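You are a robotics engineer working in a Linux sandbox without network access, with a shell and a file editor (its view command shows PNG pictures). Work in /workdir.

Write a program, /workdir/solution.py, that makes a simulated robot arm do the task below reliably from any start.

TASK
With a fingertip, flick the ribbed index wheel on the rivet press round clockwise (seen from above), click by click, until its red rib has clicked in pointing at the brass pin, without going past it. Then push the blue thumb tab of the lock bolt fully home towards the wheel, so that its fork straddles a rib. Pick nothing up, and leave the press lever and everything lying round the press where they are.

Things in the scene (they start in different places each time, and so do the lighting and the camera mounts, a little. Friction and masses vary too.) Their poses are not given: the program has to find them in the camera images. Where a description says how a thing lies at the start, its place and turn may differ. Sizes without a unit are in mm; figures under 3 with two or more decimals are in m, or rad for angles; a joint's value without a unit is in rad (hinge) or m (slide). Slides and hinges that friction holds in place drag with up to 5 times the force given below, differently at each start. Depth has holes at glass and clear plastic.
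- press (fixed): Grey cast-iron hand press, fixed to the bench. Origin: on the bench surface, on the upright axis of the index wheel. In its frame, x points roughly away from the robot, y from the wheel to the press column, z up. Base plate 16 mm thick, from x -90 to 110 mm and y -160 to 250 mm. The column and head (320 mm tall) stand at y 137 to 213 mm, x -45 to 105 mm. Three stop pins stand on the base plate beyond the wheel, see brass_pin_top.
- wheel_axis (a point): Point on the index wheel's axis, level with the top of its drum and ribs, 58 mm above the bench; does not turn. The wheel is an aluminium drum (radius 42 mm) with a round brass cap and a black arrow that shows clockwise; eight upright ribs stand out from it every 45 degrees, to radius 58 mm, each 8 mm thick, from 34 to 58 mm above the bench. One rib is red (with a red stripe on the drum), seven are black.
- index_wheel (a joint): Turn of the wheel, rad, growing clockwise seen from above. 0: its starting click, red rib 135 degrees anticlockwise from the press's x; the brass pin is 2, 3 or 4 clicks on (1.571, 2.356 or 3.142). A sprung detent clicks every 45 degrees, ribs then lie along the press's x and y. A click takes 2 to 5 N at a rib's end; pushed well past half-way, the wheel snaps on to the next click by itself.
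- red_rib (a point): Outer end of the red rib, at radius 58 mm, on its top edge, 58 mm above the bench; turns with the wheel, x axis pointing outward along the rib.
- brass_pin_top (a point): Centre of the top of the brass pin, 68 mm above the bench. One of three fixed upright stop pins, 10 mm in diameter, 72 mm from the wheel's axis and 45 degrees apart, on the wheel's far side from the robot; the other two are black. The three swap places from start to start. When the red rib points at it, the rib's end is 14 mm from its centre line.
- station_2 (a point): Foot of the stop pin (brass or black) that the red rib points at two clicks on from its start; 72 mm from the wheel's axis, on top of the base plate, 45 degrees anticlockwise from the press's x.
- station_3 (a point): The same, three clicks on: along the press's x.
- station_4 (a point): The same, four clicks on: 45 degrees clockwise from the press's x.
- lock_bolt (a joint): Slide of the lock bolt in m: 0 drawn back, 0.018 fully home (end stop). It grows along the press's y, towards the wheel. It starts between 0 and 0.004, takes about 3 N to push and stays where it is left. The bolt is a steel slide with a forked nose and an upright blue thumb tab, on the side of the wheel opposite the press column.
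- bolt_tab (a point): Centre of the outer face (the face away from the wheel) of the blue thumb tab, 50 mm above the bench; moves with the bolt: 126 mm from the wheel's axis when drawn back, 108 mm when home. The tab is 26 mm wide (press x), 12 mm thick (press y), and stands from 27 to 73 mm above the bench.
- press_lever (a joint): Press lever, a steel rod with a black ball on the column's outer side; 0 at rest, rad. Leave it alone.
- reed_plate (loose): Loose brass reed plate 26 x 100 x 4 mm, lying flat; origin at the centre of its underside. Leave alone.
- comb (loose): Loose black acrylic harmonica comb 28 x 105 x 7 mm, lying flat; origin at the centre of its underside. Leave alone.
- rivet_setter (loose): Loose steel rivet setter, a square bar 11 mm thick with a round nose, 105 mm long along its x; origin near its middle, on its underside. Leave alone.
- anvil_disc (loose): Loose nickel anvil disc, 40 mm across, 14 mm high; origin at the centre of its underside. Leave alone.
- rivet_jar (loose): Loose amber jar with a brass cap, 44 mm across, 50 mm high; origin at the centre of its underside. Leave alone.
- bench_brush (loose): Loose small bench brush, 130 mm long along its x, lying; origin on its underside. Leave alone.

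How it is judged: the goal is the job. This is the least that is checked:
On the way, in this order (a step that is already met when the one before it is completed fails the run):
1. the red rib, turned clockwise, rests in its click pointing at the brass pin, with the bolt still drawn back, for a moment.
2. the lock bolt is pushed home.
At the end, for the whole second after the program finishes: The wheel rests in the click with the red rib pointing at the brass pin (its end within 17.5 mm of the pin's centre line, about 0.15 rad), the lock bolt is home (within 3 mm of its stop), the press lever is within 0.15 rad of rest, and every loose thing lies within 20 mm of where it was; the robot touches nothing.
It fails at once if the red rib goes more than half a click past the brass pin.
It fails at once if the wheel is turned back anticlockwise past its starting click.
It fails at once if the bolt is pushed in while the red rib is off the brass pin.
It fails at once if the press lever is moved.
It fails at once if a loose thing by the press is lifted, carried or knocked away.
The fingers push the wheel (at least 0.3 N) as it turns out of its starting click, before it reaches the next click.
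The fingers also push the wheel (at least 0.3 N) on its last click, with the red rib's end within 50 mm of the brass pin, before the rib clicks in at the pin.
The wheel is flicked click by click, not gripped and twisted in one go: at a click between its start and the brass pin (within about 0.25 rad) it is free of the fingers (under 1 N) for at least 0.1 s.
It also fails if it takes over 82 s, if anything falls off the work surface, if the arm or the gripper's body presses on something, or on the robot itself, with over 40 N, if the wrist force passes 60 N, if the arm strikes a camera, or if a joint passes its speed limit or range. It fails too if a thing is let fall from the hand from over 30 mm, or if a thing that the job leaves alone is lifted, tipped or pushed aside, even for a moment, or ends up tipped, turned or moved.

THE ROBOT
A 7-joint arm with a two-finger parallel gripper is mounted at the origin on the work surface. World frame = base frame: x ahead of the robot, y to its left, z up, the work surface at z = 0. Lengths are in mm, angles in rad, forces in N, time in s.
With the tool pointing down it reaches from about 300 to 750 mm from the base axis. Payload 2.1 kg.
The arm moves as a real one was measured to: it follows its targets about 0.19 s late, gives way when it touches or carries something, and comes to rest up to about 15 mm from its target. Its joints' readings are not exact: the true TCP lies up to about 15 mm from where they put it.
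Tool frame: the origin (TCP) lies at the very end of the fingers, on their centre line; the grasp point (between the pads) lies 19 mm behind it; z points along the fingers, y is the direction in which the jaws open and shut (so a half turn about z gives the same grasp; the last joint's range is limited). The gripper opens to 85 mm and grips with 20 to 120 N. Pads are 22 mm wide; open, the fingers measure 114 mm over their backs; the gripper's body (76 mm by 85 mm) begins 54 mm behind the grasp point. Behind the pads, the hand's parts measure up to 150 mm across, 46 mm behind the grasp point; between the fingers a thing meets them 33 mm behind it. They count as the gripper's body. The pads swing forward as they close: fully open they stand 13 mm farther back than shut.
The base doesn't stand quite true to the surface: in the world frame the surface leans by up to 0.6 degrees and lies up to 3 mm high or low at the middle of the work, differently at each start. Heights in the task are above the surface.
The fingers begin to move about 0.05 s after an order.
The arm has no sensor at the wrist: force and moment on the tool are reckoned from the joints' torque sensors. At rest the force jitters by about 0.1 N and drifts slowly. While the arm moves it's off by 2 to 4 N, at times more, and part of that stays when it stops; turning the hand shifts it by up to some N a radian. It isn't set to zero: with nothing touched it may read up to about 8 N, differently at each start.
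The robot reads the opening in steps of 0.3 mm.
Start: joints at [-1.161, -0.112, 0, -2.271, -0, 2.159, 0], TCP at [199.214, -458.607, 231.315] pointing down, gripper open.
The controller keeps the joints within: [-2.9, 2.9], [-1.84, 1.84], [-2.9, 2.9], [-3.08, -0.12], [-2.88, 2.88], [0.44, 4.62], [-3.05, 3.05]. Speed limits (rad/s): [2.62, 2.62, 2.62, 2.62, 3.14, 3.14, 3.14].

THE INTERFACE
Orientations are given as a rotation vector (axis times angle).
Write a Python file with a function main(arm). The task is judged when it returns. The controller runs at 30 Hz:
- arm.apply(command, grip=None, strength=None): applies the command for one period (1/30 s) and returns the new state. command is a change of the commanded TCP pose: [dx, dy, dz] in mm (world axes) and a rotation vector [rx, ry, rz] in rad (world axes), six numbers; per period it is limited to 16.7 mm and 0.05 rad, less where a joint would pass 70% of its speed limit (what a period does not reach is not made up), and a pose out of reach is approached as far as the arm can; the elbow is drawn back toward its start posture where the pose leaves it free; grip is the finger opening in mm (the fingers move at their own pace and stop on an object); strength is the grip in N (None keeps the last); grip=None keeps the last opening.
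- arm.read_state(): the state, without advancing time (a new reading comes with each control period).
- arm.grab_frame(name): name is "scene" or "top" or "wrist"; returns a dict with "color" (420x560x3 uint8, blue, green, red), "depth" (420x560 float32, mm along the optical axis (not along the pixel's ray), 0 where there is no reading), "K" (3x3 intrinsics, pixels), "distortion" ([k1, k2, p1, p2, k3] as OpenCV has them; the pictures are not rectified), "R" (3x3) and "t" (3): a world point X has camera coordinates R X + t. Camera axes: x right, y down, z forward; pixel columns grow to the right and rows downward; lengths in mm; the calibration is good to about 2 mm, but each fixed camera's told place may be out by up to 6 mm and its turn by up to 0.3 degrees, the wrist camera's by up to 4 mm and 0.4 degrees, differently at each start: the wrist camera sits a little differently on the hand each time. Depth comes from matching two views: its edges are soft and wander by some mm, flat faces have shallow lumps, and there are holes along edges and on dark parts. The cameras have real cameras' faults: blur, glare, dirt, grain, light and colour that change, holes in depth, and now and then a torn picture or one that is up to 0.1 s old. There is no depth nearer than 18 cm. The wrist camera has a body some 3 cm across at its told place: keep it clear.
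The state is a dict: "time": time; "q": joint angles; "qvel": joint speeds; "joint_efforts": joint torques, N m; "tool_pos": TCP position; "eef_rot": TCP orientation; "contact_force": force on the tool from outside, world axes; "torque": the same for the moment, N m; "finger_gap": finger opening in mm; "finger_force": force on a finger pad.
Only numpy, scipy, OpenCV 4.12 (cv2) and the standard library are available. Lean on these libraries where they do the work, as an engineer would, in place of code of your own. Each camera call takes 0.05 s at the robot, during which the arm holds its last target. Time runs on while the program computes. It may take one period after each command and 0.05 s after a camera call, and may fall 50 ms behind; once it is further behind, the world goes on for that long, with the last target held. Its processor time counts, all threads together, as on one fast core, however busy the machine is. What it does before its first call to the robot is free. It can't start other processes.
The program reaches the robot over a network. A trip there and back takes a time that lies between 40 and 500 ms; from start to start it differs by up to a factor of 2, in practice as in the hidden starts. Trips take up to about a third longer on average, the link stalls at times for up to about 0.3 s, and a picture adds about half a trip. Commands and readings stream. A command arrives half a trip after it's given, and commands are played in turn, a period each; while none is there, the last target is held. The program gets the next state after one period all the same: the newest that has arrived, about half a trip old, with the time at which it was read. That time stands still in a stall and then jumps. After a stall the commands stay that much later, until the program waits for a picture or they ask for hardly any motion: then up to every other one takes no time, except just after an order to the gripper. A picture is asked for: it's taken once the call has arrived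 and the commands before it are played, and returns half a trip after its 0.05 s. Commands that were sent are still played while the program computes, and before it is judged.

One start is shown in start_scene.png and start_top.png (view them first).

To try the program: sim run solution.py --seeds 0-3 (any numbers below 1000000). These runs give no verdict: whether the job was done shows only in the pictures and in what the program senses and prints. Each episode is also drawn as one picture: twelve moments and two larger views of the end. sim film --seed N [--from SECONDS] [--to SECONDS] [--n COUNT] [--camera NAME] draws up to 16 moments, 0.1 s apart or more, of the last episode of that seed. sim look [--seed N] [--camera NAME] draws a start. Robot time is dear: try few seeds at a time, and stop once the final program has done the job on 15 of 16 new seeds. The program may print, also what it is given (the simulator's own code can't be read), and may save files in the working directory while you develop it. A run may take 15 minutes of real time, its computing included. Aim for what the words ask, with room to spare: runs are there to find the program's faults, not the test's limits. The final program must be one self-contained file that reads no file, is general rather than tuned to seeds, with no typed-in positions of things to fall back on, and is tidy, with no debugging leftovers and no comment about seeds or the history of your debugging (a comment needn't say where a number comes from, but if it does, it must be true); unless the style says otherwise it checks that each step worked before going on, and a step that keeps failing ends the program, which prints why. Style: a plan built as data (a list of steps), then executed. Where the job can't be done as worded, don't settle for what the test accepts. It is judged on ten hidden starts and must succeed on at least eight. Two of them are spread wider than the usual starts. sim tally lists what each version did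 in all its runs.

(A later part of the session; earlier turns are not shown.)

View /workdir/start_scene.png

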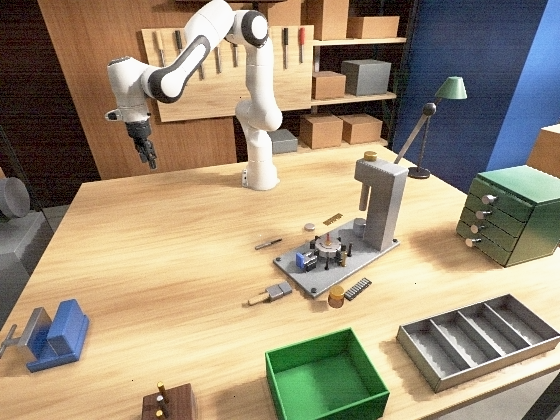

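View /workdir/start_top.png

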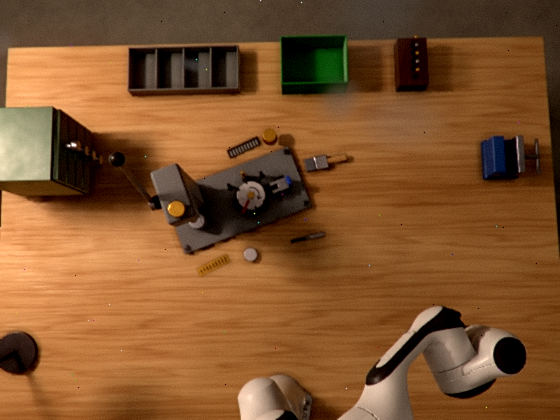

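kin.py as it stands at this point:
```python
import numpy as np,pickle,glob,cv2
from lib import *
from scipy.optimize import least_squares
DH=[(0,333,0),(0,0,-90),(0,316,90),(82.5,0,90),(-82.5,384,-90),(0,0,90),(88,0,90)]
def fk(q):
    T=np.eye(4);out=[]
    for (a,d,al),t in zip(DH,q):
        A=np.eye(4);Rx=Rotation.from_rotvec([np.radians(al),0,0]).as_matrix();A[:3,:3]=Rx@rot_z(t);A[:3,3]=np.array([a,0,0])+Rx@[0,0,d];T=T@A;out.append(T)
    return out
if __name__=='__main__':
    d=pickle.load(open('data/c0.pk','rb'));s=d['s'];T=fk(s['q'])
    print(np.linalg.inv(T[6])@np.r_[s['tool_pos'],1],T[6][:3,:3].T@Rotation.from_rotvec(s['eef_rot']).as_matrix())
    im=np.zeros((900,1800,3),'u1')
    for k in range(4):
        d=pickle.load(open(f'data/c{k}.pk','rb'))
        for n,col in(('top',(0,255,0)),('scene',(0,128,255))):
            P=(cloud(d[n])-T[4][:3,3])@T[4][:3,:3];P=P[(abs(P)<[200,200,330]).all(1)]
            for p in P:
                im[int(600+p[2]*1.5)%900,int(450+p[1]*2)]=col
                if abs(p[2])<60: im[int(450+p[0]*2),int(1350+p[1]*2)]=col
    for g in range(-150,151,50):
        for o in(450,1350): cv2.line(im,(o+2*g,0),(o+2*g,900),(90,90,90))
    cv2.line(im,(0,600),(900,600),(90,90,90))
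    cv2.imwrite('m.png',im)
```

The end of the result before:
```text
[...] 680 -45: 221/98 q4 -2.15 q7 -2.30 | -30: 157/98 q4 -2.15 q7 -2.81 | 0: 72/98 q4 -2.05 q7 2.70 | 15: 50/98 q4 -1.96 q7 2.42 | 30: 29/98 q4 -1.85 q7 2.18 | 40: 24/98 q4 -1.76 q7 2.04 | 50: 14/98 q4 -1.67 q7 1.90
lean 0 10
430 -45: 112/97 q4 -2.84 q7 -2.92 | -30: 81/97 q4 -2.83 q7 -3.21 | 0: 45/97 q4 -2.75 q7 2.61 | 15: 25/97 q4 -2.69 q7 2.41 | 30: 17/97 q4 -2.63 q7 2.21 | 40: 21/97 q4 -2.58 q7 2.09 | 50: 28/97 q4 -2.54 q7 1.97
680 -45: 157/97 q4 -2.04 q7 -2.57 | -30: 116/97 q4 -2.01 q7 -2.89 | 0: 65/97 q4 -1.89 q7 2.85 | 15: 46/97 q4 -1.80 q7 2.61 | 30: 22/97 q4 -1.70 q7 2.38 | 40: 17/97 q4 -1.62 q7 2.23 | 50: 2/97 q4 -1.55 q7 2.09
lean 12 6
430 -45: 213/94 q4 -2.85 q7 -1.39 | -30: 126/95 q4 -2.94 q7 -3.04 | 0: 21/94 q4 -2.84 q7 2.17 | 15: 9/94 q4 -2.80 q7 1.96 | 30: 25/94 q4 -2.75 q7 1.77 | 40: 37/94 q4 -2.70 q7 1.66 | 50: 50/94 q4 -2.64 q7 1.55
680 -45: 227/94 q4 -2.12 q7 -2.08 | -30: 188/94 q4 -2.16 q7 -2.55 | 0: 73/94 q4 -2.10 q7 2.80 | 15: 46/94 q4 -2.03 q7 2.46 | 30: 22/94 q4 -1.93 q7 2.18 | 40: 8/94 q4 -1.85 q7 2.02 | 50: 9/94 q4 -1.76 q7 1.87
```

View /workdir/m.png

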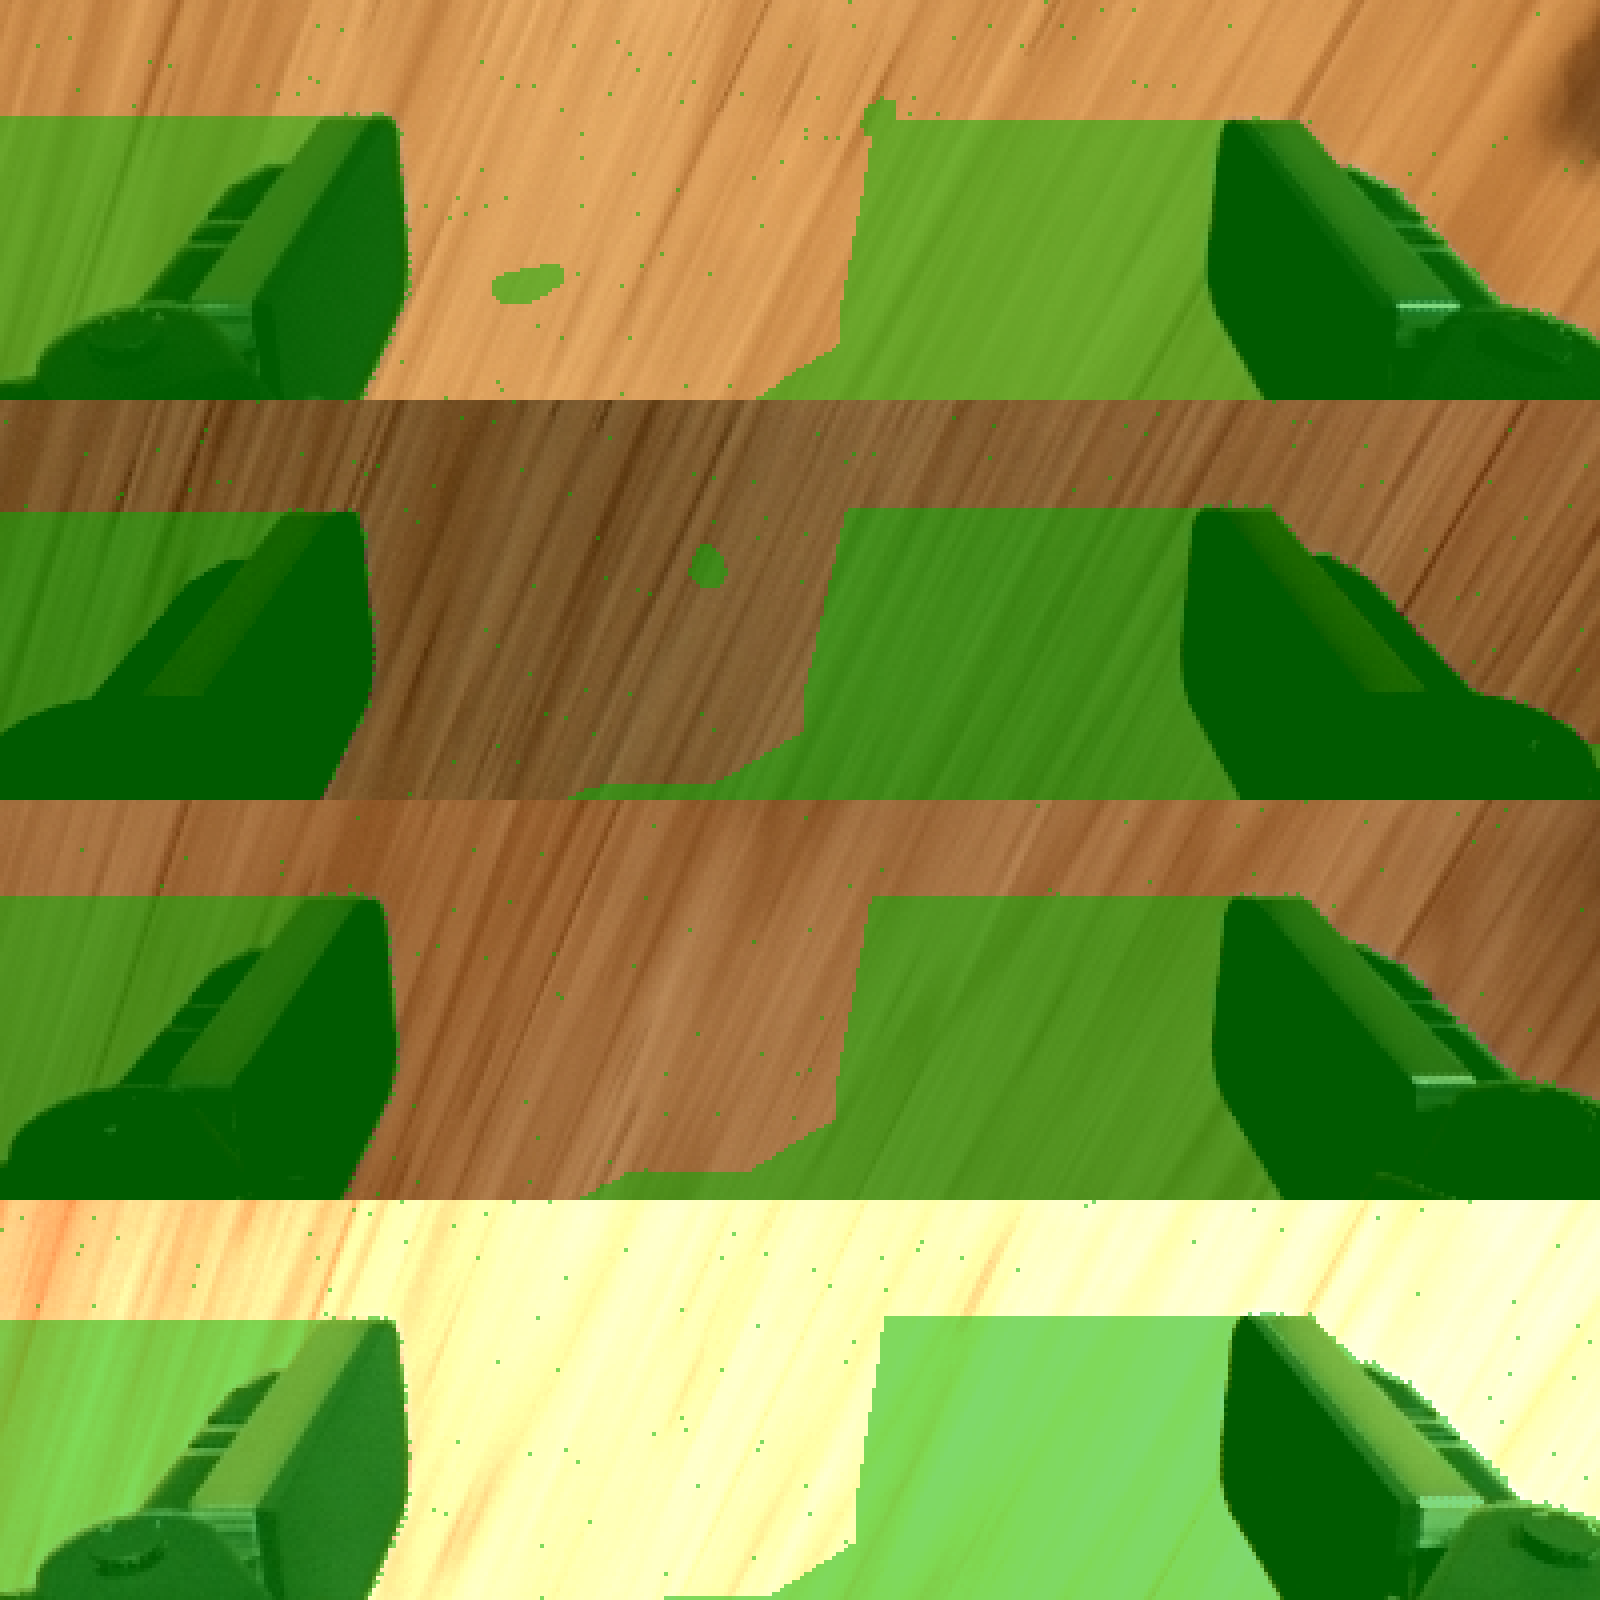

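```bash
cd /workdir; cat > clr2.py <<'E'
from kin import *
def ik(p,R,q0,q3):
    def r(q):
        T=fk(q)[6];return np.r_[T[:3,3]+T[:3,2]*280.4-p,300*Rotation.from_matrix(T[:3,:3]@R.T).as_rotvec(),(q[2]-q3)*50]
    return least_squares(r,q0).x
a=np.linspace(0,6.28,24)
L5=np.array([[53*np.cos(t),y,53*np.sin(t)+z] for t in a for y,z in((130,0),(110,0),(90,0),(40,0),(-50,0),(122,-40),(115,-80),(100,-160))])
def dist(P): return np.linalg.norm(np.maximum(0,np.maximum([-45,137,0]-P,P-[105,213,322])),axis=1).min()
def ev(rel,rad,lx,ly,dl,br,q3=0,tip=[-52,26,45]):
    Y=rot_z(np.radians(rel));lean=Rotation.from_rotvec(np.radians([ly,-lx,0])).as_matrix()
    R=Y@lean@rot_z(np.radians(dl))@np.diag([-1,1,-1.]);p=np.array([rad,0,0])+Y@tip-R@[0,49,-13]
    q=ik(p,R,[0,.1,0,-2.3,0,2.4,2.6*br],q3);T=fk(q)[4]
    return dist((L5@T[:3,:3].T+T[:3,3]-[rad,0,0])@Y),q
if __name__=='__main__':
 for lx,ly,dl,br,rels in((0,0,-25,-1,(0,5,10)),(0,8,-10,1,(10,15,20,30)),(0,10,-15,1,(10,20,30,40,50)),(5,10,-15,1,(10,20,30,40,50)),(8,10,-10,1,(10,20,30,40,50)),(5,12,-15,1,(10,20,30,40,50)),(5,12,-25,1,(10,20,30,40,50))):
  print(lx,ly,dl)
  for rad in(450,550,680):
    print('  ',rad,' | '.join('%d: %.0f q5 %.2f q6 %.2f q7 %.2f'%(r,d,*q[4:]) for r in rels for d,q in [ev(r,rad,lx,ly,dl,br)]))
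E
python3 clr2.py
```

```text
0 0 -25
   450 0: 61 q5 0.00 q6 2.81 q7 -2.75 | 5: 48 q5 0.00 q6 2.81 q7 -2.86 | 10: 36 q5 0.00 q6 2.80 q7 -2.96
   550 0: 63 q5 0.00 q6 2.70 q7 -2.74 | 5: 49 q5 0.00 q6 2.69 q7 -2.84 | 10: 37 q5 0.00 q6 2.69 q7 -2.94
   680 0: 64 q5 0.00 q6 2.50 q7 -2.74 | 5: 51 q5 0.00 q6 2.50 q7 -2.83 | 10: 39 q5 0.00 q6 2.49 q7 -2.93
0 8 -10
   450 10: 37 q5 0.34 q6 2.72 q7 2.73 | 15: 30 q5 0.31 q6 2.70 q7 2.65 | 20: 22 q5 0.28 q6 2.68 q7 2.58 | 30: 7 q5 0.23 q6 2.65 q7 2.44
   550 10: 44 q5 0.27 q6 2.61 q7 2.81 | 15: 38 q5 0.25 q6 2.59 q7 2.73 | 20: 31 q5 0.23 q6 2.57 q7 2.65 | 30: 14 q5 0.19 q6 2.52 q7 2.50
   680 10: 51 q5 0.20 q6 2.41 q7 2.90 | 15: 45 q5 0.19 q6 2.39 q7 2.82 | 20: 38 q5 0.18 q6 2.36 q7 2.73 | 30: 22 q5 0.15 q6 2.31 q7 2.58
0 10 -15
   450 10: 38 q5 0.40 q6 2.70 q7 2.74 | 20: 24 q5 0.33 q6 2.66 q7 2.61 | 30: 15 q5 0.27 q6 2.62 q7 2.47 | 40: 19 q5 0.21 q6 2.58 q7 2.35 | 50: 23 q5 0.15 q6 2.54 q7 2.22
   550 10: 47 q5 0.33 q6 2.59 q7 2.84 | 20: 33 q5 0.28 q6 2.54 q7 2.69 | 30: 19 q5 0.23 q6 2.49 q7 2.55 | 40: 14 q5 0.18 q6 2.45 q7 2.41 | 50: 16 q5 0.14 q6 2.41 q7 2.27
   680 10: 56 q5 0.25 q6 2.40 q7 2.94 | 20: 42 q5 0.22 q6 2.34 q7 2.78 | 30: 27 q5 0.18 q6 2.28 q7 2.63 | 40: 16 q5 0.15 q6 2.22 q7 2.48 | 50: 5 q5 0.11 q6 2.17 q7 2.33
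5 10 -15
   450 10: 34 q5 0.60 q6 2.80 q7 2.57 | 20: 21 q5 0.52 q6 2.74 q7 2.43 | 30: 22 q5 0.45 q6 2.69 q7 2.31 | 40: 29 q5 0.37 q6 2.64 q7 2.18 | 50: 36 q5 0.31 q6 2.59 q7 2.06
   550 10: 47 q5 0.46 q6 2.70 q7 2.71 | 20: 33 q5 0.42 q6 2.64 q7 2.56 | 30: 20 q5 0.36 q6 2.58 q7 2.42 | 40: 21 q5 0.31 q6 2.52 q7 2.28 | 50: 25 q5 0.26 q6 2.46 q7 2.15
   680 10: 60 q5 0.34 q6 2.52 q7 2.86 | 20: 46 q5 0.31 q6 2.45 q7 2.70 | 30: 31 q5 0.28 q6 2.38 q7 2.54 | 40: 19 q5 0.25 q6 2.31 q7 2.39 | 50: 12 q5 0.21 q6 2.24 q7 2.24
8 10 -10
   450 10: 27 q5 0.75 q6 2.84 q7 2.35 | 20: 23 q5 0.66 q6 2.78 q7 2.23 | 30: 30 q5 0.57 q6 2.72 q7 2.11 | 40: 39 q5 0.48 q6 2.66 q7 1.99 | 50: 47 q5 0.41 q6 2.60 q7 1.88
   550 10: 44 q5 0.57 q6 2.76 q7 2.53 | 20: 30 q5 0.52 q6 2.69 q7 2.38 | 30: 22 q5 0.46 q6 2.62 q7 2.24 | 40: 28 q5 0.40 q6 2.55 q7 2.11 | 50: 33 q5 0.34 q6 2.48 q7 1.99
   680 10: 60 q5 0.40 q6 2.59 q7 2.72 | 20: 46 q5 0.38 q6 2.51 q7 2.55 | 30: 31 q5 0.35 q6 2.43 q7 2.39 | 40: 22 q5 0.31 q6 2.35 q7 2.25 | 50: 17 q5 0.28 q6 2.27 q7 2.10
5 12 -15
   450 10: 35 q5 0.65 q6 2.77 q7 2.51 | 20: 28 q5 0.56 q6 2.70 q7 2.39 | 30: 33 q5 0.47 q6 2.65 q7 2.28 | 40: 40 q5 0.39 q6 2.59 q7 2.16 | 50: 45 q5 0.32 q6 2.54 q7 2.05
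   550 10: 48 q5 0.52 q6 2.67 q7 2.66 | 20: 36 q5 0.45 q6 2.61 q7 2.52 | 30: 28 q5 0.39 q6 2.54 q7 2.39 | 40: 30 q5 0.33 q6 2.48 q7 2.26 | 50: 35 q5 0.27 q6 2.42 q7 2.14
   680 10: 63 q5 0.38 q6 2.50 q7 2.82 | 20: 49 q5 0.35 q6 2.42 q7 2.66 | 30: 35 q5 0.31 q6 2.34 q7 2.51 | 40: 26 q5 0.27 q6 2.27 q7 2.37 | 50: 20 q5 0.23 q6 2.19 q7 2.24
5 12 -25
   450 10: 36 q5 0.67 q6 2.77 q7 2.67 | 20: 28 q5 0.57 q6 2.71 q7 2.55 | 30: 31 q5 0.47 q6 2.65 q7 2.44 | 40: 39 q5 0.39 q6 2.60 q7 2.33 | 50: 44 q5 0.31 q6 2.55 q7 2.21
   550 10: 50 q5 0.53 q6 2.68 q7 2.82 | 20: 37 q5 0.46 q6 2.62 q7 2.68 | 30: 27 q5 0.40 q6 2.55 q7 2.55 | 40: 29 q5 0.33 q6 2.48 q7 2.42 | 50: 33 q5 0.27 q6 2.42 q7 2.30
   680 10: 64 q5 0.39 q6 2.51 q7 2.98 | 20: 51 q5 0.35 q6 2.44 q7 2.83 | 30: 37 q5 0.31 q6 2.36 q7 2.68 | 40: 27 q5 0.27 q6 2.28 q7 2.54 | 50: 19 q5 0.23 q6 2.20 q7 2.40
```

```bash
cd /workdir; sed -i 's/-R@\[0,49,-13\]//; s/tip=\[-52,26,45\]/tip=[-55,21,46]/' clr2.py; cat > clr3.py <<'E'
from clr2 import *
for lx,ly,dl,br,rels in((0,0,0,-1,(-30,-20,-10,-5,0,5)),(0,8,-25,-1,(-10,-5,0,5)),(0,10,0,1,(-5,0,5,10,20)),(5,14,0,1,(-10,-5,0,10,20,30,40,50)),(8,16,0,1,(-10,-5,0,10,20,30,40,50)),(10,14,0,1,(-10,-5,0,10,20,30,40,50)),(10,18,0,1,(-10,-5,0,10,20,30,40,50)),(15,15,0,1,(-10,-5,0,10,20,30,40,50))):
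  print(lx,ly,dl)
  for rad in(450,550,680):
    print('  ',rad,' | '.join('%d: %.0f %.1f %.1f %.2f'%(r,d,*q[4:]) for r in rels for d,q in [ev(r,rad,lx,ly,dl,br)]))
E
python3 clr3.py
```

```text
0 0 0
   450 -30: 112 0.0 2.7 -2.51 | -20: 94 0.0 2.7 -2.70 | -10: 73 0.0 2.7 -2.89 | -5: 63 0.0 2.7 -2.99 | 0: 52 0.0 2.7 -3.09 | 5: 39 0.0 2.7 -3.19
   550 -30: 111 0.0 2.6 -2.53 | -20: 93 0.0 2.6 -2.72 | -10: 73 0.0 2.6 -2.91 | -5: 62 0.0 2.6 -3.00 | 0: 51 0.0 2.6 -3.10 | 5: 39 0.0 2.6 -3.20
   680 -30: 109 0.0 2.4 -2.55 | -20: 91 0.0 2.4 -2.73 | -10: 71 0.0 2.4 -2.92 | -5: 60 0.0 2.4 -3.01 | 0: 49 0.0 2.4 -3.11 | 5: 37 0.0 2.4 -3.20
0 8 -25
   450 -10: 39 0.4 2.8 -2.82 | -5: 28 0.4 2.7 -2.91 | 0: 20 0.3 2.7 -3.00 | 5: 14 0.3 2.7 -3.09
   550 -10: 46 0.3 2.7 -2.76 | -5: 35 0.3 2.6 -2.85 | 0: 25 0.3 2.6 -2.95 | 5: 18 0.3 2.6 -3.03
   680 -10: 55 0.2 2.5 -2.69 | -5: 43 0.2 2.4 -2.78 | 0: 32 0.2 2.4 -2.88 | 5: 23 0.2 2.4 -2.97
0 10 0
   450 -5: 29 0.4 2.7 2.85 | 0: 23 0.4 2.7 2.77 | 5: 17 0.4 2.7 2.69 | 10: 11 0.4 2.7 2.61 | 20: 3 0.3 2.6 2.45
   550 -5: 34 0.4 2.6 2.92 | 0: 28 0.3 2.6 2.84 | 5: 22 0.3 2.6 2.75 | 10: 17 0.3 2.6 2.67 | 20: 6 0.3 2.5 2.51
   680 -5: 44 0.3 2.4 3.01 | 0: 35 0.3 2.4 2.92 | 5: 28 0.3 2.4 2.84 | 10: 22 0.2 2.4 2.75 | 20: 11 0.2 2.3 2.58
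5 14 0
   450 -10: 42 0.8 2.8 2.64 | -5: 35 0.8 2.8 2.57 | 0: 29 0.7 2.8 2.49 | 10: 17 0.6 2.7 2.35 | 20: 7 0.6 2.6 2.21 | 30: 9 0.5 2.6 2.08 | 40: 17 0.4 2.5 1.96 | 50: 24 0.3 2.5 1.84
   550 -10: 52 0.6 2.8 2.78 | -5: 45 0.6 2.7 2.69 | 0: 39 0.6 2.7 2.61 | 10: 26 0.5 2.6 2.45 | 20: 13 0.5 2.6 2.31 | 30: 7 0.4 2.5 2.17 | 40: 12 0.4 2.4 2.04 | 50: 20 0.3 2.4 1.90
   680 -10: 67 0.4 2.6 2.94 | -5: 58 0.4 2.6 2.85 | 0: 50 0.4 2.5 2.76 | 10: 37 0.4 2.5 2.59 | 20: 24 0.4 2.4 2.43 | 30: 10 0.3 2.3 2.28 | 40: 8 0.3 2.2 2.14 | 50: 14 0.2 2.2 1.99
8 16 0
   450 -10: 40 1.0 2.9 2.44 | -5: 35 1.0 2.8 2.38 | 0: 30 0.9 2.8 2.31 | 10: 19 0.8 2.7 2.19 | 20: 20 0.7 2.6 2.08 | 30: 28 0.6 2.6 1.96 | 40: 36 0.5 2.5 1.85 | 50: 45 0.4 2.4 1.74
   550 -10: 54 0.8 2.8 2.61 | -5: 48 0.8 2.8 2.53 | 0: 42 0.7 2.7 2.46 | 10: 30 0.7 2.6 2.32 | 20: 19 0.6 2.6 2.19 | 30: 22 0.5 2.5 2.06 | 40: 28 0.4 2.4 1.94 | 50: 38 0.4 2.3 1.82
   680 -10: 73 0.6 2.7 2.83 | -5: 64 0.6 2.6 2.74 | 0: 57 0.6 2.6 2.65 | 10: 44 0.5 2.5 2.49 | 20: 31 0.5 2.4 2.34 | 30: 21 0.4 2.3 2.20 | 40: 22 0.4 2.2 2.06 | 50: 29 0.3 2.1 1.93
10 14 0
   450 -10: 38 1.1 2.9 2.43 | -5: 32 1.0 2.9 2.36 | 0: 26 1.0 2.9 2.29 | 10: 16 0.9 2.8 2.16 | 20: 14 0.8 2.7 2.03 | 30: 21 0.6 2.6 1.91 | 40: 31 0.6 2.6 1.80 | 50: 41 0.5 2.5 1.69
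   550 -10: 54 0.8 2.9 2.63 | -5: 47 0.8 2.8 2.54 | 0: 40 0.8 2.8 2.45 | 10: 27 0.7 2.7 2.30 | 20: 15 0.6 2.6 2.16 | 30: 14 0.6 2.6 2.03 | 40: 23 0.5 2.5 1.90 | 50: 32 0.4 2.4 1.78
   680 -10: 76 0.5 2.7 2.87 | -5: 65 0.5 2.7 2.76 | 0: 57 0.5 2.7 2.66 | 10: 42 0.5 2.6 2.48 | 20: 29 0.5 2.5 2.32 | 30: 16 0.5 2.4 2.17 | 40: 13 0.4 2.3 2.03 | 50: 23 0.4 2.2 1.90
10 18 0
   450 -10: 39 1.2 2.9 2.27 | -5: 35 1.1 2.8 2.22 | 0: 32 1.0 2.8 2.17 | 10: 32 0.9 2.7 2.08 | 20: 37 0.8 2.6 1.98 | 30: 45 0.7 2.5 1.88 | 40: 53 0.6 2.5 1.78 | 50: 63 0.5 2.4 1.68
   550 -10: 54 1.0 2.8 2.46 | -5: 49 0.9 2.8 2.40 | 0: 44 0.9 2.7 2.33 | 10: 34 0.8 2.6 2.21 | 20: 31 0.7 2.6 2.10 | 30: 37 0.6 2.5 1.99 | 40: 44 0.5 2.4 1.88 | 50: 54 0.4 2.3 1.77
   680 -10: 76 0.7 2.7 2.72 | -5: 68 0.7 2.7 2.63 | 0: 62 0.7 2.6 2.55 | 10: 50 0.6 2.5 2.40 | 20: 39 0.6 2.4 2.27 | 30: 31 0.5 2.3 2.14 | 40: 36 0.4 2.2 2.01 | 50: 40 0.4 2.1 1.89
15 15 0
   450 -10: 26 1.5 3.0 2.05 | -5: 26 1.4 2.9 2.01 | 0: 25 1.3 2.9 1.98 | 10: 30 1.1 2.8 1.90 | 20: 37 1.0 2.7 1.81 | 30: 46 0.8 2.6 1.72 | 40: 53 0.7 2.6 1.63 | 50: 62 0.6 2.5 1.53
   550 -10: 49 1.1 3.0 2.34 | -5: 43 1.1 2.9 2.26 | 0: 37 1.1 2.9 2.19 | 10: 28 1.0 2.8 2.07 | 20: 25 0.8 2.7 1.96 | 30: 33 0.7 2.6 1.85 | 40: 43 0.6 2.5 1.75 | 50: 52 0.5 2.4 1.64
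   680 -10: 79 0.7 2.8 2.69 | -5: 69 0.7 2.8 2.58 | 0: 61 0.7 2.8 2.49 | 10: 48 0.7 2.7 2.32 | 20: 36 0.7 2.6 2.17 | 30: 25 0.6 2.4 2.03 | 40: 28 0.5 2.3 1.91 | 50: 39 0.5 2.2 1.79
```

```bash
cd /workdir; cat > solution.py <<'E'
"""Flick the press's index wheel round to the brass pin, then push the lock bolt home.

The top camera finds the press roughly; the wrist camera then measures it relative to the
fingertips. The shut fingers drop between two ribs on the robot's side of the wheel, sweep one
click clockwise and lift out. The wheel is measured again after every step.

Lengths are in mm, angles in rad, forces in N. Planned points are in the press's frame.
"""
from collections import deque
from dataclasses import dataclass
from functools import partial
from typing import Callable

import cv2
import numpy as np
from scipy.optimize import least_squares
from scipy.spatial.transform import Rotation

# The press.
CLICK = np.pi / 4
PLATE_BOX, PLATE_TOP = (-90, 110, -160, 250), 16
COLUMN_BOX, COLUMN_TOP = (-45, 105, 137, 213), 320
DRUM_RADIUS, RIB_RADIUS, RIB_THICKNESS, WHEEL_TOP = 42, 58, 8, 58
RED_START = 3 * CLICK
PIN_CLICKS, PIN_RADIUS, PIN_TOP = (2, 3, 4), 72, 68
TAB_FACE, TAB_THICKNESS, TAB_TOP, BOLT_TRAVEL = -126, 12, 73, 18

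# The robot.
RATE = 30
LAG = 10                         # periods from a command to the reading that shows it
TRIM_GAIN, TRIM_LIMIT = 1.8, 18  # integral action against joint friction: 1/s, mm
TURN_SPEED = 0.9                 # mean; the peak stays under the controller's limit
WRIST_TURN = 2.85                # furthest planned turn of the last joint
PAD_CORNER = (-11, -6.7, 0)      # tool frame: the fingertip corner at the upper right in the picture
LEAN = np.radians([18, -10, 0])  # press frame: swings the wrist away from the column

# The job.
SURVEY_POINT = (-20, -20, 150)
LOOK_POINT = (-45, -22, 122)
LOOK_SHIFTS = ((0, 0, 0), (10, -25, 15), (20, 10, 35), (0, -45, 40))
ENTRY_RADIUS, SWEEP_RADIUS, FLICK_HEIGHT = 66, 58, 43
BEHIND_TAB, PUSH_HEIGHT = TAB_FACE - 25, 57
CLICK_TOLERANCE, BOLT_TOLERANCE = 0.1, 2.0
TRIES = 3


class Failure(Exception):
    """The job cannot go on."""


class Unseen(Exception):
    """A picture does not show what was looked for."""


def about_z(angle):
    return Rotation.from_rotvec([0, 0, angle]).as_matrix()


def polar(radius, angle, height):
    return np.array([radius * np.cos(angle), radius * np.sin(angle), height])


@dataclass
class Press:
    """What is known of the press."""
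    origin: np.ndarray
    yaw: float
    turn: float = 0.0
    slide: float = 0.0
    brass_click: int = 0

    def to_world(self, points):
        return np.asarray(points) @ about_z(self.yaw).T + self.origin

    def from_world(self, points):
        return (np.asarray(points) - self.origin) @ about_z(self.yaw)


# ---------------------------------------------------------------- seeing

class View:
    """One picture with its calibration; `shift` corrects the camera's place, in its own axes."""

    def __init__(self, frame, shift=(0, 0, 0)):
        self.color, self.depth = frame["color"], frame["depth"]
        self.K, self.distortion = np.asarray(frame["K"]), np.asarray(frame["distortion"])
        self.R, self.t = np.asarray(frame["R"]), np.asarray(frame["t"]) - shift

    @property
    def eye(self):
        return -self.R.T @ self.t

    def rays(self, pixels):
        flat = cv2.undistortPoints(np.float32(pixels)[:, None], self.K, self.distortion)[:, 0]
        return np.c_[flat, np.ones(len(flat))]

    def pixels(self, points):
        uv = cv2.projectPoints(np.float64(points), cv2.Rodrigues(self.R)[0], self.t,
                               self.K, self.distortion)[0]
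        return uv[:, 0].round().astype(int)

    def cloud(self, stride=1):
        v, u = stride * np.array(np.nonzero(self.depth[::stride, ::stride]))
        if len(u) < 1000:
            raise Unseen("the picture has hardly any depth")
        return (self.rays(np.c_[u, v]) * self.depth[v, u, None] - self.t) @ self.R

    def mean_color(self, points):
        """Mean blue, green and red at the given world points."""
        uv = self.pixels(points)
        if (uv < 0).any() or (uv >= self.depth.shape[::-1]).any():
            raise Unseen("part of the wheel or a pin is out of the picture")
        return self.color[uv[:, 1], uv[:, 0]].mean(axis=0)

    def rotate(self, rotation, pivot):
        """Turn all that the picture shows about a world point."""
        self.t = self.t + self.R @ (pivot - rotation.T @ pivot)
        self.R = self.R @ rotation.T


def fit_plane(points, scale):
    """Robust fit of z = a x + b y + c."""
    if len(points) < 300:
        raise Unseen("too little of the surface is in the picture")
    points = points[::len(points) // 3000 + 1]
    design = np.c_[points[:, :2], np.ones(len(points))]
    return least_squares(lambda c: design @ c - points[:, 2], [0, 0, np.median(points[:, 2])],
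                         loss="cauchy", f_scale=scale).x


def in_box(x, y, box, margin=0):
    return (x > box[0] - margin) & (x < box[1] + margin) & (y > box[2] - margin) & (y < box[3] + margin)


def find_press(view):
    """Rough pose of the press: match its plate, wheel and column to the top camera's height map."""
    cell, half, corner, shape = 5, 56, np.array([0, -750]), (220, 300)
    points = view.cloud()
    cells = ((points[:, :2] - corner) // cell).astype(int)
    inside = ((cells >= 0) & (cells < shape)).all(axis=1)
    points, cells = points[inside], cells[inside]
    bench = fit_plane(points[abs(points[:, 2]) < 30], scale=4)
    height = points[:, 2] - points[:, :2] @ bench[:2] - bench[2]

    layers = np.zeros((*shape, 3), np.float32)
    for layer, (top, spread) in enumerate([(PLATE_TOP + 3, 11), (WHEEL_TOP, 15), (COLUMN_TOP, 28)]):
        rows, columns = cells[abs(height - top) < spread].T
        layers[rows, columns, layer] = 1
    layers = np.pad(layers, [(half, half), (half, half), (0, 0)])

    grid = np.moveaxis(np.mgrid[-half:half + 1, -half:half + 1], 0, -1) * cell
    matches = []
    for yaw in np.radians(np.arange(-88, 89, 4)):
        x, y = np.moveaxis(grid @ about_z(yaw)[:2, :2], -1, 0)
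        radius = np.hypot(x, y)
        parts = [(in_box(x, y, PLATE_BOX) & (radius > RIB_RADIUS), in_box(x, y, PLATE_BOX, 25)),
                 (radius < DRUM_RADIUS + 6, radius < 2 * DRUM_RADIUS),
                 (in_box(x, y, COLUMN_BOX), in_box(x, y, COLUMN_BOX, 30))]
        template = np.dstack([part / part.sum() - (around & ~part) / (around & ~part).sum()
                              for part, around in parts])
        _, score, _, (column, row) = cv2.minMaxLoc(
            cv2.matchTemplate(layers, np.float32(template), cv2.TM_CCORR))
        matches.append((score, yaw, row, column))
    score, yaw, row, column = max(matches)
    if score < 1.1:
        raise Unseen(f"nothing on the bench matches the press (score {score:.2f})")
    centre = corner + (np.array([row, column]) + 0.5) * cell
    return Press(np.r_[centre, centre @ bench[:2] + bench[2]], yaw)


def find_camera_shift(view, state):
    """Error of the wrist camera's told place, from the outline of the shut fingertips.

    The fingers are too near the camera to have depth, so they show as a sharp-edged hole.
    """
    corner = state["tool_pos"] + Rotation.from_rotvec(state["eef_rot"]).apply(PAD_CORNER)
    expected = view.R @ corner + view.t
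    u, v = view.pixels([corner])[0]
    reach, above, below, left, right = 22, 8, 10, 30, 12
    template = -np.ones((above + below, left + right), np.float32)
    template[above:, :left] = 1
    window = view.depth[v - above - reach:v + below + reach, u - left - reach:u + right + reach]
    holes = np.where(window == 0, np.float32(1), np.float32(-1))
    _, score, _, place = cv2.minMaxLoc(cv2.matchTemplate(holes, template, cv2.TM_CCORR))
    shift = view.rays([np.add(place, [u, v]) - reach - 0.5])[0] * expected[2] - expected
    if score < 0.75 * template.size or np.linalg.norm(shift) > 9:
        raise Unseen("the fingertips' outline is unclear")
    return -shift


def level(view, press, fingertip):
    """Take the hand's unreported tilt out of a wrist view; return the height error of `press`."""
    def plate_plane():
        points = press.from_world(view.cloud(stride=3))
        near = in_box(*points.T[:2], PLATE_BOX, -15) & (points[:, 1] < COLUMN_BOX[2])
        return fit_plane(points[near & (abs(points[:, 2] - PLATE_TOP) < 24)], scale=1)

    slope_x, slope_y, _ = plate_plane()
    view.rotate(Rotation.from_rotvec(about_z(press.yaw) @ [-slope_y, slope_x, 0]).as_matrix(), fingertip)
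    return plate_plane()[2] - PLATE_TOP


def wheel_distance(xy, angle):
    """Signed distance from the wheel's outline, its ribs standing at `angle` plus whole clicks."""
    radius = np.hypot(*xy.T)
    off = (np.arctan2(xy[:, 1], xy[:, 0]) - angle + CLICK / 2) % CLICK - CLICK / 2
    rib = np.maximum(radius * np.cos(off) - RIB_RADIUS, abs(radius * np.sin(off)) - RIB_THICKNESS / 2)
    return np.minimum(radius - DRUM_RADIUS, rib)


def fit_wheel(view, press):
    """Centre of the wheel and angle of its ribs (within half a click), in the frame of `press`."""
    points, eye = press.from_world(view.cloud(stride=2)), press.from_world(view.eye)
    points = points[points[:, 2] < PIN_TOP - 2]
    on_top = points[:, 2] > WHEEL_TOP - 5
    xy = (eye + (points - eye) * ((WHEEL_TOP - eye[2]) / (points[:, 2:] - eye[2])))[:, :2]

    centre = np.zeros(2)
    for _ in range(5):
        radius = np.hypot(*(xy - centre).T)
        wheel = on_top & (radius < RIB_RADIUS + 2)
        if wheel.sum() < 500:
            raise Unseen("the wheel is not where it was expected")
        centre = xy[wheel].mean(axis=0)
    ribs = (xy - centre)[wheel & (radius > DRUM_RADIUS + 5)] @ [1, 1j]
    angle = np.angle(np.exp(8j * np.angle(ribs)).sum()) / 8

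    rim = (radius > DRUM_RADIUS - 10) & (radius < RIB_RADIUS + 8)
    side = np.where(on_top[rim], -1, 1)
    guess = [*centre, angle]
    for softness in (3, 1):
        fit = least_squares(lambda p: np.tanh(wheel_distance(xy[rim] - p[:2], p[2]) / softness) - side,
                            guess, x_scale=[1, 1, 0.02], ftol=1e-4)
        guess = fit.x
    if np.mean(abs(fit.fun) > 1) > 0.07:
        raise Unseen("the wheel's outline does not fit the picture")
    return fit.x[:2], fit.x[2]


def clear_winner(scores, margin, what):
    second, best = np.argsort(scores)[-2:]
    if scores[best] - scores[second] < margin:
        raise Unseen(f"the {what} does not stand out")
    return int(best)


def find_turn(view, press, rib_angle):
    """The wheel's clockwise turn from its starting click."""
    turns = np.arange(-1, 7) * CLICK - rib_angle
    radii = np.arange(DRUM_RADIUS - 18, RIB_RADIUS - 5)
    redness = [view.mean_color(press.to_world([polar(r, RED_START - turn, WHEEL_TOP) for r in radii]))
               @ [1, -2, 1] for turn in turns]
    return turns[clear_winner(redness, 20, "red rib")]


def find_brass_click(view, press):
    """The number of clicks from the start to the brass pin."""
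    pin_head = np.mgrid[-2:3:2, -2:3:2, -8:1:2].reshape(3, -1).T
    yellowness = [view.mean_color(press.to_world(pin_head + polar(PIN_RADIUS, RED_START - k * CLICK, PIN_TOP)))
                  @ [-1, 0, 1] for k in PIN_CLICKS]
    return PIN_CLICKS[clear_winner(yellowness, 25, "brass pin")]


def find_slide(view, press):
    """How far the bolt is pushed in, from the top of its tab."""
    x, y, z = press.from_world(view.cloud()).T
    top = y[in_box(x, y, (-13, 13, TAB_FACE, TAB_FACE + TAB_THICKNESS + BOLT_TRAVEL), 8) & (abs(z - TAB_TOP) < 2.5)]
    if len(top) < 60:
        raise Unseen("the bolt's tab is not in the picture")
    return np.percentile(top, [5, 95]).mean() - TAB_THICKNESS / 2 - TAB_FACE


# ---------------------------------------------------------------- moving

def orientation(attitude):
    """Tool orientation for (lean about x, lean about y, heading); the heading may pass half a turn."""
    return Rotation.from_rotvec([*attitude[:2], 0]) * Rotation.from_euler("xz", [np.pi, attitude[2]])


def working_attitude(press):
    """Attitude that puts the wrist camera over the wheel and keeps the forearm off the column."""
    if press.yaw > np.arctan2(press.origin[1], press.origin[0]):
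        return np.r_[(about_z(press.yaw) @ LEAN)[:2], press.yaw - np.pi]
    x, y, _ = press.to_world([0, BEHIND_TAB, 0])
    return np.array([0, 0, min(press.yaw + np.pi, np.arctan2(y, x) + WRIST_TURN)])


class Hand:
    """Moves the shut fingertips along paths, trimming out the arm's following error."""

    def __init__(self, arm):
        self.arm = arm
        self.state = arm.read_state()
        x_axis = Rotation.from_rotvec(self.state["eef_rot"]).apply([1, 0, 0])
        self.attitude = np.array([0, 0, np.arctan2(x_axis[1], x_axis[0])])
        self.commanded = np.array(self.state["tool_pos"], float)
        self.aim_at(self.commanded)

    def aim_at(self, target):
        self.target, self.trim = np.array(target, float), np.zeros(3)
        self.recent = deque([self.target] * LAG, maxlen=LAG)

    def tick(self, target, attitude, trimming):
        turn = (orientation(attitude) * orientation(self.attitude).inv()).as_rotvec()
        step = np.clip(target + self.trim - self.commanded, -9, 9)
        before, self.state = self.state, self.arm.apply(np.r_[step, turn], grip=0)
        if trimming and self.state["time"] > before["time"]:
            error = self.recent[0] - self.state["tool_pos"]
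            self.trim = np.clip(self.trim + error * TRIM_GAIN / RATE, -TRIM_LIMIT, TRIM_LIMIT)
        self.recent.append(target)
        self.commanded, self.target, self.attitude = self.commanded + step, target, attitude

    def hold(self, seconds):
        for _ in range(round(seconds * RATE)):
            self.tick(self.target, self.attitude, trimming=False)

    def follow(self, points, speed, force_limit, tolerance=None, attitude=None):
        """Pass through world points; with a tolerance, wait briefly to get that near the last.

        Returns False, having stopped pressing, if the force on the hand passes the limit.
        """
        path = np.vstack([self.target, points])
        along = np.r_[0, np.cumsum(np.linalg.norm(np.diff(path, axis=0), axis=1))]
        start = self.attitude
        change = np.zeros(3) if attitude is None else attitude - start
        periods = int(RATE * max(along[-1] / speed, np.linalg.norm(change) / TURN_SPEED, 0.3))
        idle_force = np.array(self.state["contact_force"])
        for i in range(1, periods + 1 + (0 if tolerance is None else 2 * RATE)):
            share = (1 - np.cos(np.pi * min(i / periods, 1))) / 2
            target = np.array([np.interp(share * along[-1], along, axis) for axis in path.T])
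            self.tick(target, start + share * change, trimming=tolerance is not None)
            if np.linalg.norm(self.state["contact_force"] - idle_force) > force_limit:
                self.aim_at(self.state["tool_pos"])
                return False
            if i > periods + LAG // 2 and np.linalg.norm(target - self.state["tool_pos"]) < tolerance:
                break
        return True


# ---------------------------------------------------------------- the job

@dataclass(frozen=True)
class Move:
    points: list
    speed: float             # mean, mm/s
    force_limit: float
    tolerance: float = None


@dataclass(frozen=True)
class Step:
    name: str
    moves: Callable          # press -> Moves; those after one that meets its force limit are dropped
    release: list            # displacements that take the fingers clear afterwards
    done: Callable           # press -> whether the step has worked
    ready: Callable          # press -> whether it is safe to make the moves


class Robot:
    """The hand, the cameras, and what they have shown of the press."""

    def __init__(self, arm):
        self.arm, self.hand = arm, Hand(arm)
        self.press = self.camera_shift = None

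    def read(self, camera, measure):
        for _ in range(TRIES):
            try:
                return measure(View(self.arm.grab_frame(camera)))
            except Unseen as unseen:
                reason = unseen
                self.hand.hold(0.4)
        raise Failure(f"{camera} camera: {reason}")

    def travel(self, points, speed=110, attitude=None):
        if not self.hand.follow(points, speed, force_limit=30, attitude=attitude):
            raise Failure("the arm met something on a free move")

    def look(self, point, measure):
        """Measure the press with the wrist camera, trying other viewpoints if need be."""
        for shift in LOOK_SHIFTS:
            self.travel([self.press.to_world(np.add(point, shift))])
            self.hand.hold(0.4)
            view = View(self.arm.grab_frame("wrist"), self.camera_shift)
            try:
                return measure(view)
            except Unseen as unseen:
                reason = unseen
        raise Failure(f"wrist camera: {reason}")

    def locate_wheel(self, view):
        """Update the press's origin; return the angle of the ribs in its frame."""
        rise = level(view, self.press, self.hand.state["tool_pos"])
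        raised = Press(self.press.to_world([0, 0, rise]), self.press.yaw)
        centre, rib_angle = fit_wheel(view, raised)
        self.press.origin = raised.to_world([*centre, 0])
        return rib_angle

    def measure_start(self, view):
        self.press.yaw += self.locate_wheel(view)
        if abs(find_turn(view, self.press, 0)) > CLICK / 2:
            raise Unseen("the red rib is not in its starting click")
        self.press.brass_click = find_brass_click(view, self.press)

    def measure_progress(self, view):
        self.press.turn = find_turn(view, self.press, self.locate_wheel(view))
        if on_pin(self.press):
            self.press.slide = find_slide(view, self.press)

    def survey(self):
        """Shut the fingers, find the press, go over its wheel and see which pin is the brass one."""
        self.hand.hold(0.1)
        self.press = self.read("top", find_press)
        for _ in range(10):
            if self.hand.state["finger_gap"] < 1:
                break
            self.hand.hold(0.2)
        else:
            raise Failure("the fingers do not shut")
        self.camera_shift = self.read("wrist", partial(find_camera_shift, state=self.hand.state))
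        overhead = np.r_[self.press.to_world(SURVEY_POINT)[:2], self.hand.target[2]]
        self.travel([overhead], speed=160, attitude=working_attitude(self.press))
        self.look(SURVEY_POINT, self.measure_start)

    def attempt(self, step):
        for move in step.moves(self.press):
            if not self.hand.follow(self.press.to_world(move.points), move.speed, move.force_limit, move.tolerance):
                break
        here = self.press.from_world(self.hand.target)
        self.hand.follow(self.press.to_world(here + np.cumsum(step.release, axis=0)), 60, force_limit=45)
        self.look(LOOK_POINT, self.measure_progress)

    def execute(self, plan):
        for step in plan:
            tries = 0
            while not step.done(self.press):
                if tries == TRIES or not step.ready(self.press):
                    raise Failure(f"cannot {step.name} ({tries} tries): {describe(self.press)}")
                self.attempt(step)
                tries += 1
            print(f"{step.name}: done; {describe(self.press)}")


def describe(press):
    text = f"wheel at {press.turn / CLICK:.2f} of {press.brass_click} clicks"
    return f"{text}, bolt in by {press.slide:.1f} mm" if on_pin(press) else text


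def on_pin(press):
    return abs(press.turn - press.brass_click * CLICK) < CLICK_TOLERANCE


def locked(press):
    return on_pin(press) and press.slide > BOLT_TRAVEL - BOLT_TOLERANCE


def reached(click, press):
    return press.turn > click * CLICK - CLICK_TOLERANCE


def flick_moves(click, press):
    """Drop into the gap behind the rib nearest the robot and carry that gap round to the click."""
    entry = np.pi + CLICK / 2 - (press.turn - (click - 1) * CLICK)
    angles = np.linspace(entry, np.pi - CLICK / 2, 10)
    radii = np.interp(np.arange(10), [0, 2], [ENTRY_RADIUS, SWEEP_RADIUS])
    return [Move([polar(ENTRY_RADIUS, entry, WHEEL_TOP + 14)], 60, 15, tolerance=1.5),
            Move([polar(ENTRY_RADIUS, entry, FLICK_HEIGHT)], 35, 12, tolerance=2.5),
            Move([polar(r, a, FLICK_HEIGHT) for r, a in zip(radii, angles)], 28, 22, tolerance=2.5)]


def push_moves(press):
    """Come down behind the tab and push until the end stop answers."""
    over = TAB_TOP + 25
    return [Move([(0, BEHIND_TAB, LOOK_POINT[2]), (0, BEHIND_TAB, over)], 90, 20, tolerance=2),
            Move([(0, BEHIND_TAB, PUSH_HEIGHT)], 40, 12, tolerance=2.5),
            Move([(0, TAB_FACE + BOLT_TRAVEL, PUSH_HEIGHT)], 14, 24, tolerance=1)]


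def build_plan(press):
    flicks = [Step(f"flick the wheel to click {click}", partial(flick_moves, click), [(-6, 2, 6), (-4, 0, 24)],
                   done=partial(reached, click), ready=partial(reached, click - 1))
              for click in range(1, press.brass_click + 1)]
    push = Step("push the bolt home", push_moves, [(0, -15, 0), (0, 0, 50)], done=locked, ready=on_pin)
    return [*flicks, push]


def main(arm):
    robot = Robot(arm)
    try:
        robot.survey()
        robot.execute(build_plan(robot.press))
    except Failure as failure:
        print(f"Stopped: {failure}")
E
cat > tail.py <<'E'

import pickle
_main=main
class Rec:
    def __init__(s,arm): s.a=arm;s.log=[];s.fr=[];s.ev=[]
    def read_state(s): return s.a.read_state()
    def apply(s,c,grip=None):
        st=s.a.apply(c,grip=grip); s.log.append((np.array(c),st,H[0].target.copy(),H[0].trim.copy())); return st
    def grab_frame(s,n):
        f=s.a.grab_frame(n); s.fr.append((n,f,len(s.log),H[0].state)); return f
H=[];RB=[]
def main(arm):
    r=Rec(arm)
    hi=Hand.__init__
    def i2(s,a): H.append(s);hi(s,a)
    Hand.__init__=i2
    ri=Robot.__init__
    def r2(s,a): RB.append(s);ri(s,a)
    Robot.__init__=r2
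    fo=Hand.follow
    def f2(s,p,sp,force_limit,tolerance=None,attitude=None):
        a=len(r.log);t=s.state['time'];f0=s.state['contact_force'];ok=fo(s,p,sp,force_limit,tolerance,attitude);P=RB[0].press
        F=np.array([l[1]['contact_force']-f0 for l in r.log[a:]])@about_z(P.yaw)
        r.ev.append((a,len(r.log),P.origin.copy(),P.yaw,sp,ok))
        if VERB and tolerance: print(f"  t {t:.1f}-{s.state['time']:.1f} ok {ok} at",P.from_world(s.state['tool_pos']).round(1),'want',P.from_world(p[-1]).round(1),'F',F[np.argmax(np.linalg.norm(F,axis=1))].round(1))
        if SNAP and tolerance and sp<50: r.grab_frame('wrist')
        return ok
    Hand.follow=f2
    ui=Unseen.__init__
    Unseen.__init__=lambda s,m:(print('  UNSEEN',m),Exception.__init__(s,m))[1]
    cw=clear_winner
    def c2(sc,m,w):
        if VERB: print('  ',w,np.round(sc))
        return cw(sc,m,w)
    globals()['clear_winner']=c2
    try: _main(r)
    finally:
        P=RB[0].press;az=np.arctan2(P.origin[1],P.origin[0])
        q=np.array([l[1]['q'] for l in r.log])
        nm=f'r{int(P.origin[0])}_{int(P.origin[1])}'
        print(nm,'rel',np.degrees(P.yaw-az).round(1),'z',P.origin[2].round(1),'shift',np.round(RB[0].camera_shift,1),'q7max',abs(q[:,6]).max().round(2))
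        pickle.dump(dict(log=r.log,fr=r.fr,ev=r.ev,shift=RB[0].camera_shift),open(f'/workdir/data/{nm}.pk','wb'))
E
cat > off.py <<'E'
from solution import *
import pickle,glob,time
for k in range(4):
    d=pickle.load(open(f'data/c{k}.pk','rb'));t=time.process_time();p=find_press(View(d['top']));t=time.process_time()-t
    v=View(d['wrist2']);sh=find_camera_shift(v,d['s2']);print(p,t,sh)
    v=View(d['wrist2'],sh);s=d['s2'];print('  corner px',v.pixels([s["tool_pos"] + Rotation.from_rotvec(s["eef_rot"]).apply(PAD_CORNER)]))
    fn=min(glob.glob('data/e*.pk'),key=lambda f:np.hypot(*(np.array(f[6:-3].split('_'),float)-p.origin[:2])))
    f,s=pickle.load(open(fn,'rb'))['fr'][0]
    r=Robot.__new__(Robot);r.press=p;r.hand=Hand.__new__(Hand);r.hand.state=s
    t=time.process_time();r.measure_start(View(f,sh));t=time.process_time()-t;print('  ',p,t,find_slide(View(f,sh),p))
E
python3 off.py
```

```text
Press(origin=array([ 467.5       , -172.5       ,    4.68191984]), yaw=np.float64(-0.8377580409572782), turn=0.0, slide=0.0, brass_click=0) 0.957791187 [-0.65370698 -4.50787757 -0.        ]
  corner px [[308 251]]
   Press(origin=array([ 468.58027046, -180.02203067,    4.65951638]), yaw=np.float64(-0.8719593823091214), turn=0.0, slide=0.0, brass_click=3) 0.04509629500000001 4.3558346477876455
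Press(origin=array([607.5       ,  77.5       ,   9.60117891]), yaw=np.float64(0.4188790204786391), turn=0.0, slide=0.0, brass_click=0) 1.0130938010000001 [ 2.92161228 -3.63041612 -0.        ]
  corner px [[300 250]]
   Press(origin=array([622.25936374,  70.10863085,   5.28606889]), yaw=np.float64(0.4189562659207702), turn=0.0, slide=0.0, brass_click=2) 0.039555979999999824 2.704916867634708
Press(origin=array([ 497.5       , -172.5       ,    1.38725222]), yaw=np.float64(0.06981317007977318), turn=0.0, slide=0.0, brass_click=0) 0.9859362919999994 [-0.17422224 -2.26932721 -0.        ]
  corner px [[306 246]]
   Press(origin=array([ 509.30115026, -174.31774542,    3.52072133]), yaw=np.float64(0.06889200453576459), turn=0.0, slide=0.0, brass_click=4) 0.0546829639999995 2.7256148728408363
Press(origin=array([ 587.5       , -172.5       ,    8.12612426]), yaw=np.float64(-0.20943951023931956), turn=0.0, slide=0.0, brass_click=0) 0.9626896280000006 [-1.08744753 -4.05810809 -0.        ]
  corner px [[309 250]]
   Press(origin=array([ 590.24457884, -179.07996279,    8.81917149]), yaw=np.float64(-0.21578132466642072), turn=0.0, slide=0.0, brass_click=3) 0.04363227399999925 2.190691291488193
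```

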